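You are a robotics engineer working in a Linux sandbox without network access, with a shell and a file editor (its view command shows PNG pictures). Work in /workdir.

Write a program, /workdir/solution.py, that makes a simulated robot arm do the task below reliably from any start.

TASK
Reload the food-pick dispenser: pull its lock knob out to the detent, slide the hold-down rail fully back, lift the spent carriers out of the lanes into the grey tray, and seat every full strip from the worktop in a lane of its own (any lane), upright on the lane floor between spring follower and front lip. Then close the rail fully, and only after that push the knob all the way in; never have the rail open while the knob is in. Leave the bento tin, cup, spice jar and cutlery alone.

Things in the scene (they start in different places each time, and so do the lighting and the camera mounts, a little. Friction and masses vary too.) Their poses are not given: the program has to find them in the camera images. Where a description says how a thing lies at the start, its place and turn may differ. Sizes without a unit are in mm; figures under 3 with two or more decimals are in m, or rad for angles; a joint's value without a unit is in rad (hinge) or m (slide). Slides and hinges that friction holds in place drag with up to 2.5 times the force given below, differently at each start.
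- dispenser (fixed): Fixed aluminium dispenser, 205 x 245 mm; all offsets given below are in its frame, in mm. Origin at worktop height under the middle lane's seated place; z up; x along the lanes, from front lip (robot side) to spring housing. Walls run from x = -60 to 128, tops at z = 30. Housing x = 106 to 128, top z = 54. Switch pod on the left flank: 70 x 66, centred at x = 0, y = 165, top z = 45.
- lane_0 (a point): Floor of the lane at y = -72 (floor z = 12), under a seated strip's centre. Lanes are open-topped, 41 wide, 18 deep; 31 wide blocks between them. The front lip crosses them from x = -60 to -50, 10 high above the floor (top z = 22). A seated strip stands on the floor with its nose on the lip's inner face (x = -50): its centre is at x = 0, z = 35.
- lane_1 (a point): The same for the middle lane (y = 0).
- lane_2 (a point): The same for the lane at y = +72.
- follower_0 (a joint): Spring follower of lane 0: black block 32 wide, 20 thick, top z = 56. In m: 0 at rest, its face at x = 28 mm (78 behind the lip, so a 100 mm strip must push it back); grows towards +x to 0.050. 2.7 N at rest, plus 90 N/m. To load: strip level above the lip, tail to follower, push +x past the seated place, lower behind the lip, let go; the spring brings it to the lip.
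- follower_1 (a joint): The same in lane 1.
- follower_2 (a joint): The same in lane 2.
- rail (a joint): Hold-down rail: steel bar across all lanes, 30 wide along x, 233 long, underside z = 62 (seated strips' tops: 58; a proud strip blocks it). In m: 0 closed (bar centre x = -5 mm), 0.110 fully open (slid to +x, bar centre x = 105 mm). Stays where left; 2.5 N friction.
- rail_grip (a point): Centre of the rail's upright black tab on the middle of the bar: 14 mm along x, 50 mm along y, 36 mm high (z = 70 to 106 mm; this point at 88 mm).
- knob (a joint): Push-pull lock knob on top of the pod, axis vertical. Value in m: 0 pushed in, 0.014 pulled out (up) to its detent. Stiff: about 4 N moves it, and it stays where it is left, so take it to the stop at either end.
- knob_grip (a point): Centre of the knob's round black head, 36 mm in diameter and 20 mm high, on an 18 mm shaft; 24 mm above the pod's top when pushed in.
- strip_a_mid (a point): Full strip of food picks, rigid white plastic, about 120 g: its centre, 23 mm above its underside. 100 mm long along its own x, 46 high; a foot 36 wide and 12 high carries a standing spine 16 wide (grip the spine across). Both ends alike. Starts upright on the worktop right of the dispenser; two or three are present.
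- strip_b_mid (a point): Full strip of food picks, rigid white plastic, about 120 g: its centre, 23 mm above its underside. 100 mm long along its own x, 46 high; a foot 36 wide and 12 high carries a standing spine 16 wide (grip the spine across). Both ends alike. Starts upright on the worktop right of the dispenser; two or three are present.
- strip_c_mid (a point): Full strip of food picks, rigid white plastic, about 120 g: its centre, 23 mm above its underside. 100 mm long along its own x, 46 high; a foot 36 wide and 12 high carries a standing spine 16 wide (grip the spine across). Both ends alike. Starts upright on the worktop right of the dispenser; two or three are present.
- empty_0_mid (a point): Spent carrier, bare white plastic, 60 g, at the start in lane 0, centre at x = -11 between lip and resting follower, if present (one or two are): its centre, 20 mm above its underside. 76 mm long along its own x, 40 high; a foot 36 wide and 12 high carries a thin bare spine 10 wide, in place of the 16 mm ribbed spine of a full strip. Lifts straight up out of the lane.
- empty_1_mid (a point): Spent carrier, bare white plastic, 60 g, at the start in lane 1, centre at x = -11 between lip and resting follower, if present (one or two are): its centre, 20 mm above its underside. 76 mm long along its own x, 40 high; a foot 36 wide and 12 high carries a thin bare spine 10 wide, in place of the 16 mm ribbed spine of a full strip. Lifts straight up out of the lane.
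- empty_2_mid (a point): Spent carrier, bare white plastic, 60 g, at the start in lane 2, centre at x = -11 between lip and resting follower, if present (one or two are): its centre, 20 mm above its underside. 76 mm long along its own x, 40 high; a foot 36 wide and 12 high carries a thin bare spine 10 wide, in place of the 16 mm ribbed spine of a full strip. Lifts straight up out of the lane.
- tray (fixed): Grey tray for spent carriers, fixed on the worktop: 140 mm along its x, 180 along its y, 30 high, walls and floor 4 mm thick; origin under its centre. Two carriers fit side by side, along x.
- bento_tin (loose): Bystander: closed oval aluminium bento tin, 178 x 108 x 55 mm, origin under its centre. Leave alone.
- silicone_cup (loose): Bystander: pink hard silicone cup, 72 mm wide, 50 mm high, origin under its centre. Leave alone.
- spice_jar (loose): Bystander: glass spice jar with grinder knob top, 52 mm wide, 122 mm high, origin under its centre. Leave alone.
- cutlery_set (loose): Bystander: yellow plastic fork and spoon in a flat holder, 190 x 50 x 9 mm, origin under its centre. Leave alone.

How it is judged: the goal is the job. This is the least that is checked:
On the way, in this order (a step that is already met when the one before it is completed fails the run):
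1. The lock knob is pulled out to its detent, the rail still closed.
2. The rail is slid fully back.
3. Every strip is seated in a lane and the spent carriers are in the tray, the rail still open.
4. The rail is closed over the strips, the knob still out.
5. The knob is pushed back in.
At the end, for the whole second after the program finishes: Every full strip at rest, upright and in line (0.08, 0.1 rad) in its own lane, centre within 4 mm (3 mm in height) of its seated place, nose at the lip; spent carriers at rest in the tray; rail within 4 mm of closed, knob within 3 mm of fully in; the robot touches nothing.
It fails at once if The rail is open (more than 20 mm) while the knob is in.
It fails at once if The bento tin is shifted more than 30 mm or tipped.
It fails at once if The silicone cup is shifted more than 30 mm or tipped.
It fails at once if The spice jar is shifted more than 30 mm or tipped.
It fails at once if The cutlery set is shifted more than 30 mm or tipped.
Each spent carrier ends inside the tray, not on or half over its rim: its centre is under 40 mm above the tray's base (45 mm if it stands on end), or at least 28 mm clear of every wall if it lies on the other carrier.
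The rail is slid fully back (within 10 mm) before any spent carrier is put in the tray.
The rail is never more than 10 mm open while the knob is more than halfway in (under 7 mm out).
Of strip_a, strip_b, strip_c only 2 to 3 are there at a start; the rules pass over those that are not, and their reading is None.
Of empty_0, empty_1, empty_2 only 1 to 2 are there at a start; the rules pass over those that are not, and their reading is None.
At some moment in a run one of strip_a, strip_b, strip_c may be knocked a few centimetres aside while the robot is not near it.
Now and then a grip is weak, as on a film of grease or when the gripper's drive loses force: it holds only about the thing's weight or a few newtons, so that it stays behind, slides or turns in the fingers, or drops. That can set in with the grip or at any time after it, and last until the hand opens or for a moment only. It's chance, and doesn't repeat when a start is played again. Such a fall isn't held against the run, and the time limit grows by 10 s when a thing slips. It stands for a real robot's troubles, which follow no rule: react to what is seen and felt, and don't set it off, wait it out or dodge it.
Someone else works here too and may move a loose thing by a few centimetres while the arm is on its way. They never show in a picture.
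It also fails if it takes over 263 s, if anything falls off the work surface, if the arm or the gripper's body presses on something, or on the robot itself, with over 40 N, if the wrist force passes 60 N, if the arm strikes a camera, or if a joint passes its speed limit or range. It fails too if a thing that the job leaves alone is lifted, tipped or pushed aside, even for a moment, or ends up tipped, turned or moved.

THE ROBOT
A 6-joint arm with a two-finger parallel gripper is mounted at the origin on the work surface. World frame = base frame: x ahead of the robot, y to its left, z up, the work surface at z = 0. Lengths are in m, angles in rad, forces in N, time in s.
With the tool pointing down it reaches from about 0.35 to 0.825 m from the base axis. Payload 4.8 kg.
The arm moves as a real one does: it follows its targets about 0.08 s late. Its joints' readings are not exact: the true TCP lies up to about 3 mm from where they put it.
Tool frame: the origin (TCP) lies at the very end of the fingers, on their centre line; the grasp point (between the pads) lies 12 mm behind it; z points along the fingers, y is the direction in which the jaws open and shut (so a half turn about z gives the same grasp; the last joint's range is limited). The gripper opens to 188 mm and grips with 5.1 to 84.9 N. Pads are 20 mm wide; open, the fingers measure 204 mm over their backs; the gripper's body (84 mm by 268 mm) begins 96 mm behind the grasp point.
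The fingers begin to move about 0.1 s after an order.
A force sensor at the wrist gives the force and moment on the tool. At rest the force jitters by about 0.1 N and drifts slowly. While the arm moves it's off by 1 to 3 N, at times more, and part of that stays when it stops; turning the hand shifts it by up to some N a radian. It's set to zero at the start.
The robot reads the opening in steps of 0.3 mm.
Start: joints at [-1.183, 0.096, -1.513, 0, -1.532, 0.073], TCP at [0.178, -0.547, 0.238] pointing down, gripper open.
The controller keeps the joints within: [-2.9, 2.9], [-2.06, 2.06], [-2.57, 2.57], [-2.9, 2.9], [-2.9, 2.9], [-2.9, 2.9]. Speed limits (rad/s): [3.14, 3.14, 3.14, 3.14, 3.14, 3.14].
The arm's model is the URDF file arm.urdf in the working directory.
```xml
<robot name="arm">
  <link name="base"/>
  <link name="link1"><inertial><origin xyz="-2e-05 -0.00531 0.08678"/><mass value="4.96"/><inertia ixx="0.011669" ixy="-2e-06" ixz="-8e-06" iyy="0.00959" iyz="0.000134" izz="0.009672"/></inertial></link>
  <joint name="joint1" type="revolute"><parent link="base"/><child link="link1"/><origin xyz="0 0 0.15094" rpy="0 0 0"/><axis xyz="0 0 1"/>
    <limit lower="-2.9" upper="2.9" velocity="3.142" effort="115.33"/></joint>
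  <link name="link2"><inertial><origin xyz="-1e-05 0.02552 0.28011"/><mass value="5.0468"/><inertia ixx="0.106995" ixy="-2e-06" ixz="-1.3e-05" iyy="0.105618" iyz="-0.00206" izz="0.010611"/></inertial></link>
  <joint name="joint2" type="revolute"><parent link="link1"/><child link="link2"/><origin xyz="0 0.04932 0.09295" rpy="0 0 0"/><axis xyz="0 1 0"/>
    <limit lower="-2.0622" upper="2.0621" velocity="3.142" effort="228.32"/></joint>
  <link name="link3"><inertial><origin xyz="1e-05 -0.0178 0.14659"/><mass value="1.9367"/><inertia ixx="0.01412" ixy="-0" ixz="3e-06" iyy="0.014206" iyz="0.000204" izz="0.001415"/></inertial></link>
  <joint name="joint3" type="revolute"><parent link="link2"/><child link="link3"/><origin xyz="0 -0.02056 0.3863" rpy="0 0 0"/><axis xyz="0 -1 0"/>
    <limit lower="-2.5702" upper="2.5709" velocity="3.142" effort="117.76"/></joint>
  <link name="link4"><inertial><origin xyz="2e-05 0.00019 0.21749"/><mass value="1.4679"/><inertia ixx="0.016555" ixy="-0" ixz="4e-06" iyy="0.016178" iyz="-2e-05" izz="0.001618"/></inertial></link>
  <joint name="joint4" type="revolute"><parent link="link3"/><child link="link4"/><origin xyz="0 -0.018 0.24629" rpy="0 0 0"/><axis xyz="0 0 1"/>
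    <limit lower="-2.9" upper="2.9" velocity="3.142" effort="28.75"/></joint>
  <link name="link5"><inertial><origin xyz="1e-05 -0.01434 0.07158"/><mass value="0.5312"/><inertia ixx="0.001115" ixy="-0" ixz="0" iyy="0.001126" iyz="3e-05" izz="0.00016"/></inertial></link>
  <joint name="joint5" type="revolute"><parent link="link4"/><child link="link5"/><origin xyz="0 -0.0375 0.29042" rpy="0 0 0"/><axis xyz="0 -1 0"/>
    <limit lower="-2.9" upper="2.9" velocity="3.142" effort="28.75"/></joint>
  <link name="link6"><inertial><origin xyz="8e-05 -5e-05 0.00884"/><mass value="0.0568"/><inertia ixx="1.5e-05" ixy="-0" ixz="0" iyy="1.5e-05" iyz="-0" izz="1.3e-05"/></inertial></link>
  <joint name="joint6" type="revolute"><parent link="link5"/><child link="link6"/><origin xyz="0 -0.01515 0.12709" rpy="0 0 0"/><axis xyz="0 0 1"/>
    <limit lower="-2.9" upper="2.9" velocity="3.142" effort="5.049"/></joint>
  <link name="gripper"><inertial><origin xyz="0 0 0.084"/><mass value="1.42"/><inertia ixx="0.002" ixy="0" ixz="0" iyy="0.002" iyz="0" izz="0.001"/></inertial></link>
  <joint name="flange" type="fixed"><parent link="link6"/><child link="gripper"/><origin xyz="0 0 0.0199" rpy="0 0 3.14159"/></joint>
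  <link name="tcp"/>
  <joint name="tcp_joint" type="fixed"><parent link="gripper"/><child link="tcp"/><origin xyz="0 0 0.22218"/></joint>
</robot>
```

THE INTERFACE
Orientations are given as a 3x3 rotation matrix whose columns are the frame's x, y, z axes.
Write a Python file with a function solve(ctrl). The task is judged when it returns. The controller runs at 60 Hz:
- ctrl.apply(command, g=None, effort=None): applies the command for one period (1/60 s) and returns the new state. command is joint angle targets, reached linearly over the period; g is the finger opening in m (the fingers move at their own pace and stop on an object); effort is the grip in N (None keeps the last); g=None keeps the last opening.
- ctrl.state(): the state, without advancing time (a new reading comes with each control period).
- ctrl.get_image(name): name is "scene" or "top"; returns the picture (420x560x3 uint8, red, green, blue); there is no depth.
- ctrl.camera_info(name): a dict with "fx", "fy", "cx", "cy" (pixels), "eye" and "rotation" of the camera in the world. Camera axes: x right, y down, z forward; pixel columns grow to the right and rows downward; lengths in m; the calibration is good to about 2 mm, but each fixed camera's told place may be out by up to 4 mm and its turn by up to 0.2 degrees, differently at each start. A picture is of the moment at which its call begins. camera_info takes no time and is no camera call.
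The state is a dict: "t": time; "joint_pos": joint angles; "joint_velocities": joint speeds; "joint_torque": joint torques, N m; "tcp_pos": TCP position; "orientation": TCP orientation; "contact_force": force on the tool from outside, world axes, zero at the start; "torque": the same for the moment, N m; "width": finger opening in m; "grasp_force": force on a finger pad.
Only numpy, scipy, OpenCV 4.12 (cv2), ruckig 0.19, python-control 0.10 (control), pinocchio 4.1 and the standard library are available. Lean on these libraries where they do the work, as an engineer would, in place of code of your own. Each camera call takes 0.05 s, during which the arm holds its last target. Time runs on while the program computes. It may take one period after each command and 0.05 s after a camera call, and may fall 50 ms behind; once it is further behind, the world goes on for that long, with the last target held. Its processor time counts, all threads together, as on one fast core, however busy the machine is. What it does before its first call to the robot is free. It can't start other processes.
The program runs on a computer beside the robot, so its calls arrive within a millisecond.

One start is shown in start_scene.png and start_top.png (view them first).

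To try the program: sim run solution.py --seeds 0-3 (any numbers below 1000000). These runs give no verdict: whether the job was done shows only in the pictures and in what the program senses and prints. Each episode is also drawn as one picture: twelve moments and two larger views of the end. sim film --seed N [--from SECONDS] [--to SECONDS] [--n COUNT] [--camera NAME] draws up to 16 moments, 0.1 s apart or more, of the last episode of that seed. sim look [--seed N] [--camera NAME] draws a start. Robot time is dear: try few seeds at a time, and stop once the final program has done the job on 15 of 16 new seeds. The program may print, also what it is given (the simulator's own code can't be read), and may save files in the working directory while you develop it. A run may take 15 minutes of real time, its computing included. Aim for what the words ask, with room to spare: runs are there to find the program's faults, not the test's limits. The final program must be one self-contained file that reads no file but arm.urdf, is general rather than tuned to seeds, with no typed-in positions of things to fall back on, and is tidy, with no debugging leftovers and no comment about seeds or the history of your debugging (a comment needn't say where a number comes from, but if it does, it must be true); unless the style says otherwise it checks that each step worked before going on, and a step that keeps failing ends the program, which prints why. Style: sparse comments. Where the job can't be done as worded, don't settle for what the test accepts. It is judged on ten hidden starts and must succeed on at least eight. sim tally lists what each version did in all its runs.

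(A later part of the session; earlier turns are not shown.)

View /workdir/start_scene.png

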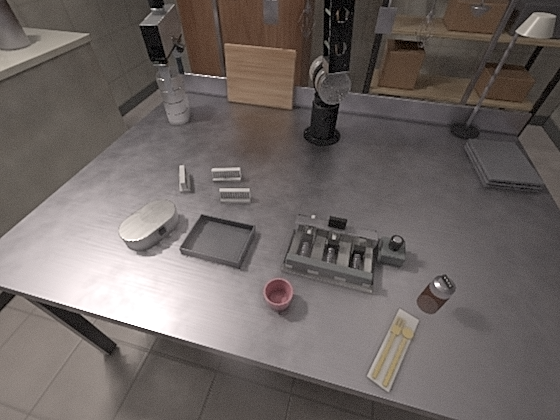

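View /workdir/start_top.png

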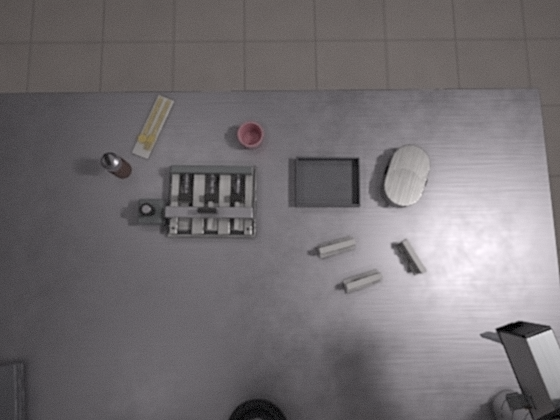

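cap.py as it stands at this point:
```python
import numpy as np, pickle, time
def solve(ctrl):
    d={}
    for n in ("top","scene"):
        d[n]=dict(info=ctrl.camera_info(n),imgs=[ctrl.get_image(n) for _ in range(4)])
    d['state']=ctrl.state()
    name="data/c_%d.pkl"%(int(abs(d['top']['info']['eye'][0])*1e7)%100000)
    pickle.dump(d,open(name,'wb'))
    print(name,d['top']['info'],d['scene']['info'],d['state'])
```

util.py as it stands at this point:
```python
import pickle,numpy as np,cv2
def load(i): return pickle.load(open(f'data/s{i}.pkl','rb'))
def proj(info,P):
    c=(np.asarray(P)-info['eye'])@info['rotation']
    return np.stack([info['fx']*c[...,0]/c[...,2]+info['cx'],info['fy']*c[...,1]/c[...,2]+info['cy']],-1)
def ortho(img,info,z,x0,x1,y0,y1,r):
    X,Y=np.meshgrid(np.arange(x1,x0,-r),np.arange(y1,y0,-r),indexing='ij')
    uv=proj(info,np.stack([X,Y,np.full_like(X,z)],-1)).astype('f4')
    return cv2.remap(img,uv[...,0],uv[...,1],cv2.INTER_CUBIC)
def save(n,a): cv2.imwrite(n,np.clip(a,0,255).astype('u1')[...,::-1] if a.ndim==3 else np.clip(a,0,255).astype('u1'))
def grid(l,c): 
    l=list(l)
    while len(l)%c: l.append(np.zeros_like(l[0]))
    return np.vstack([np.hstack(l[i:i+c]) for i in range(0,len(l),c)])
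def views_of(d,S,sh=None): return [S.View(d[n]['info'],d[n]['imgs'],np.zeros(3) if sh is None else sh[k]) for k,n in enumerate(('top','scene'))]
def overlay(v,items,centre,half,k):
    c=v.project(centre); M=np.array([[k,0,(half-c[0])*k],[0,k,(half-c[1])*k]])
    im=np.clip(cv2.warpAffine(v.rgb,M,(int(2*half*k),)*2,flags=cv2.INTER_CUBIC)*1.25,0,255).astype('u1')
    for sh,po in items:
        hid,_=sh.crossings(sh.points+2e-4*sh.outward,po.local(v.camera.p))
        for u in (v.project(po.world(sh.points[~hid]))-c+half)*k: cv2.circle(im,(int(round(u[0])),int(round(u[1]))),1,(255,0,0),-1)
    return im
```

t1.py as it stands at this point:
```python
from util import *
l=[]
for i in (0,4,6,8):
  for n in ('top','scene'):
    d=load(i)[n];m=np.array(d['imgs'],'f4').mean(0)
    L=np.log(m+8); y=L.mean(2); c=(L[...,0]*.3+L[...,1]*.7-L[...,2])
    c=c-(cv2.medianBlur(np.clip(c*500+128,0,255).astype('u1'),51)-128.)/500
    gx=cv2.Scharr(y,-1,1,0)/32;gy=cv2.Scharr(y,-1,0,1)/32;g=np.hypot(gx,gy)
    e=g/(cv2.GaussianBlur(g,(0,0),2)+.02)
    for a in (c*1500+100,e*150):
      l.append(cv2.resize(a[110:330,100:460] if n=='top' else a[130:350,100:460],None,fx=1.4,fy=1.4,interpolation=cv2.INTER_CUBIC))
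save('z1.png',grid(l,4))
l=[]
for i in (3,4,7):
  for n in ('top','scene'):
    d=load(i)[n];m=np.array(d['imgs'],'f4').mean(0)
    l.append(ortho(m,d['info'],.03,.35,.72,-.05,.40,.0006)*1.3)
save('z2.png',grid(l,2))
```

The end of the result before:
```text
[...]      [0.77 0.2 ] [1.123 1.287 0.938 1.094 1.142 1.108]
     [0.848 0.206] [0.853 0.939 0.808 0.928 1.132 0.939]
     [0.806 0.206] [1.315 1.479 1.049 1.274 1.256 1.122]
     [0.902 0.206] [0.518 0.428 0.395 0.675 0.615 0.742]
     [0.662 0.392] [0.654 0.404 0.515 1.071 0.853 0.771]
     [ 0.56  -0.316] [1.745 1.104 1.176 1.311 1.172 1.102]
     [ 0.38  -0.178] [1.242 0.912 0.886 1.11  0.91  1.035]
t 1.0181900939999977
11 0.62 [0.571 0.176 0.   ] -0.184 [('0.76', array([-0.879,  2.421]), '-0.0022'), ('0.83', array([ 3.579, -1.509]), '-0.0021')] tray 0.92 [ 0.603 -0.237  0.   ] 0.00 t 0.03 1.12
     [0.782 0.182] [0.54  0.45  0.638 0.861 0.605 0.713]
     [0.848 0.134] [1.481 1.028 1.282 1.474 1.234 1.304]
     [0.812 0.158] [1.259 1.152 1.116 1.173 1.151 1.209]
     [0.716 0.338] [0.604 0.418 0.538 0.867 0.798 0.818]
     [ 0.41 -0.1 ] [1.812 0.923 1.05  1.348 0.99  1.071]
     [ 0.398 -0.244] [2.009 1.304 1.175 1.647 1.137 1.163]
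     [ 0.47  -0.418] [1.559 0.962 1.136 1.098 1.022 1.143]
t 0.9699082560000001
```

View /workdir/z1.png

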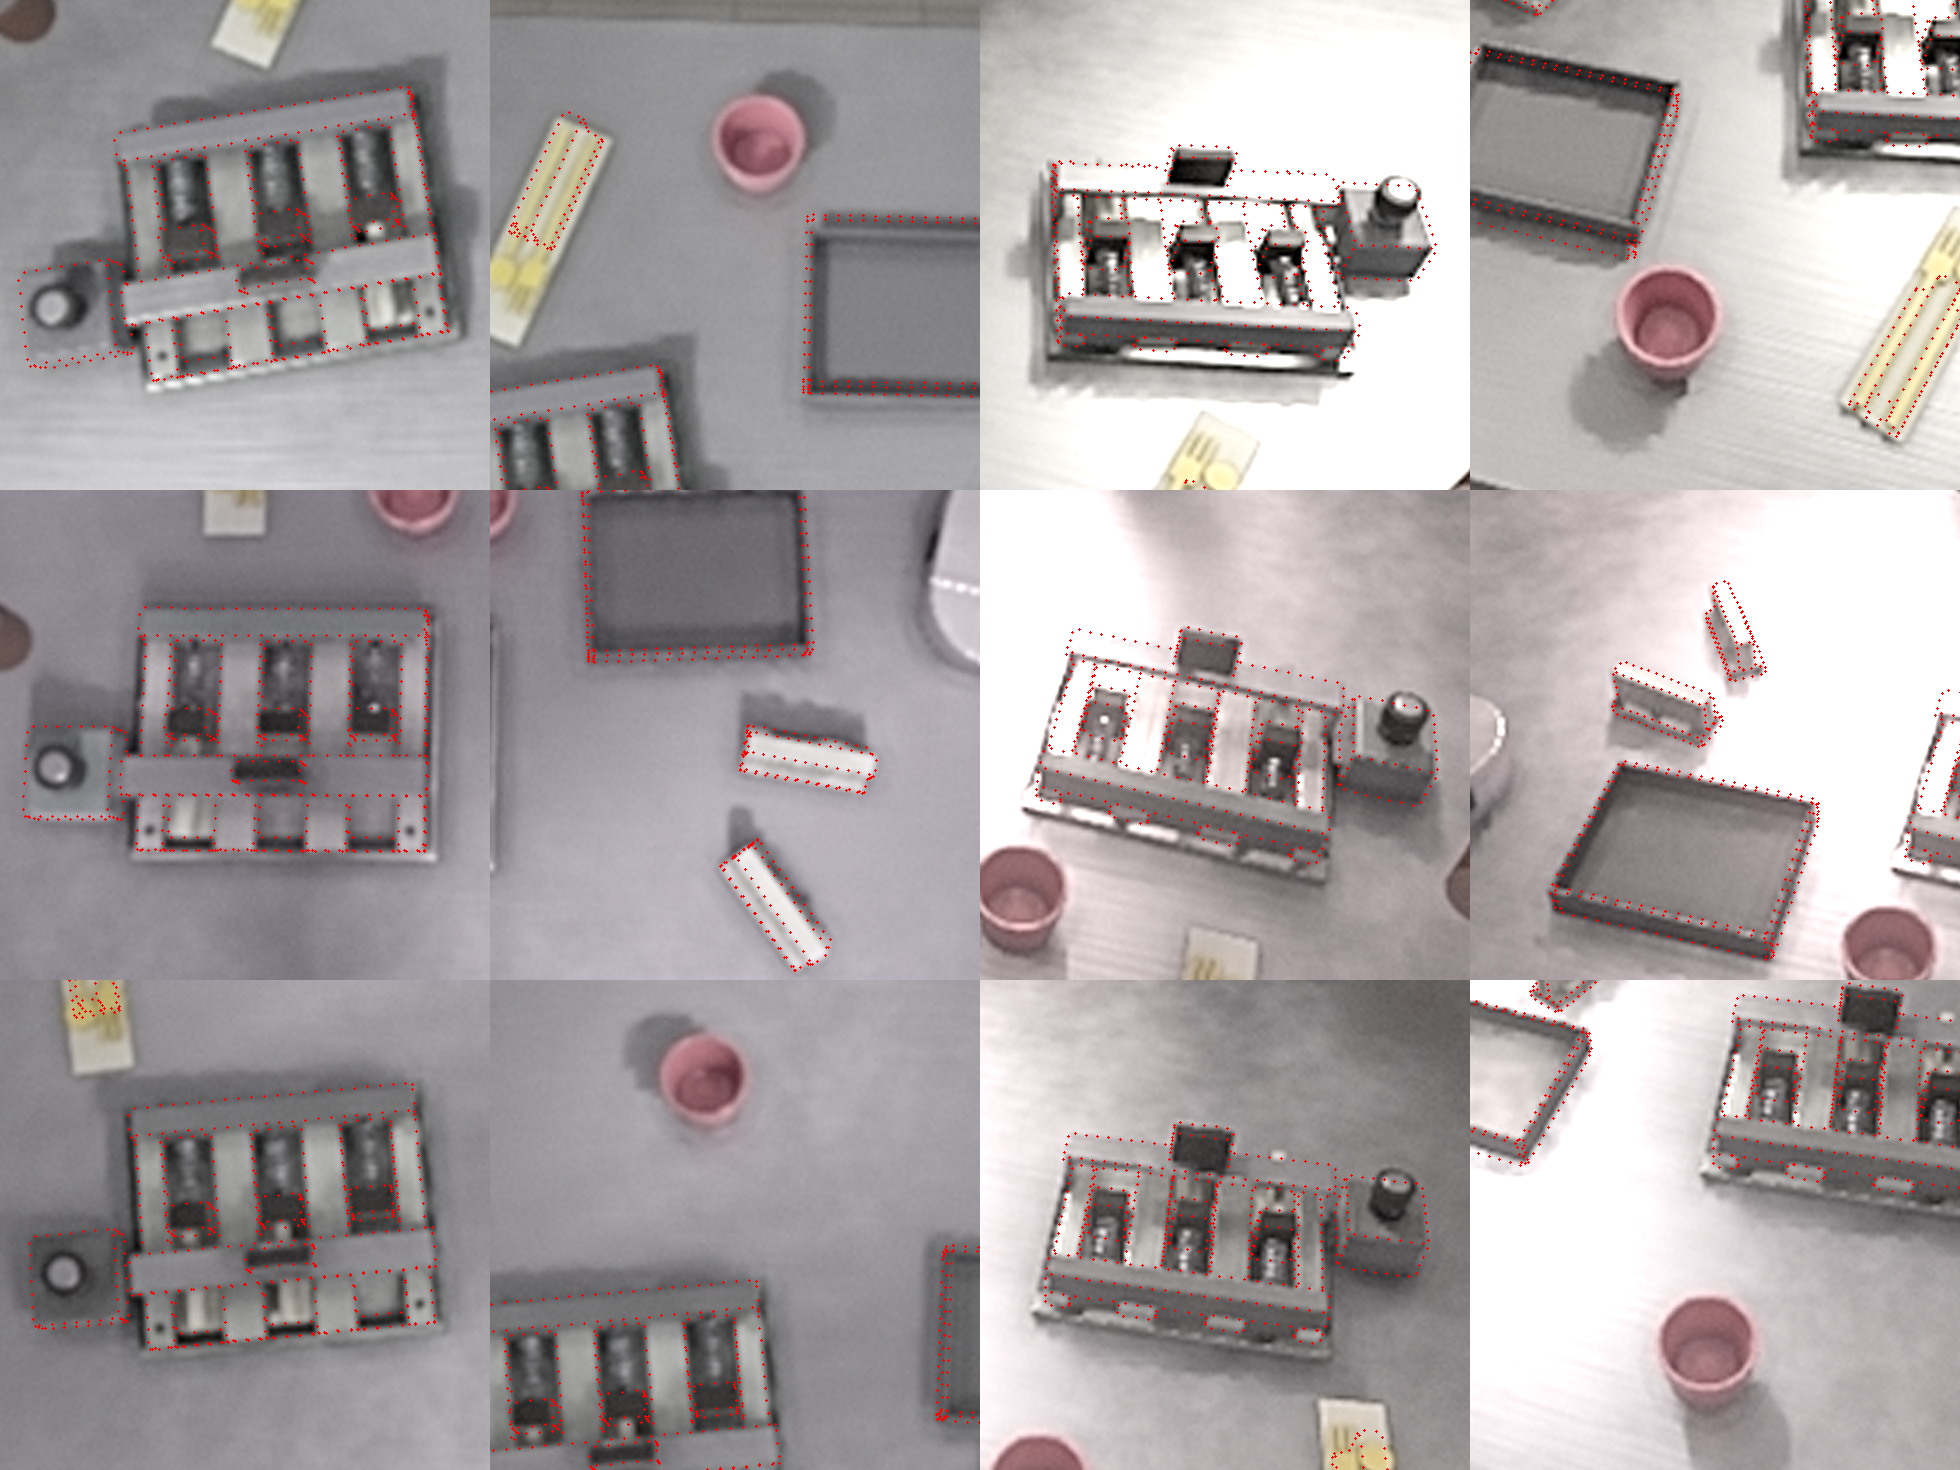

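```bash
cd /workdir; sed -i 's/for i in (0,4,6,8)/for i in (2,7,9,10)/; s/c\*1500+100/c*3000+100/' t1.py; python3 t1.py; sim run cap.py --seeds 12-27 > cap.log;  i=12; for f in $(grep -o 'data/c_[0-9]*.pkl' cap.log); do mv $f data/s$i.pkl; i=$((i+1)); done
python3 -c "
from util import *
l=[]
for i in range(12,28):
    d=load(i)['top'];m=np.array(d['imgs'],'f4').mean(0)
    l.append(cv2.resize(m[80:330,80:480],None,fx=1.2,fy=1.2,interpolation=cv2.INTER_CUBIC))
save('top.png',grid(l,4))"
```

View /workdir/z1.png

View /workdir/top.png

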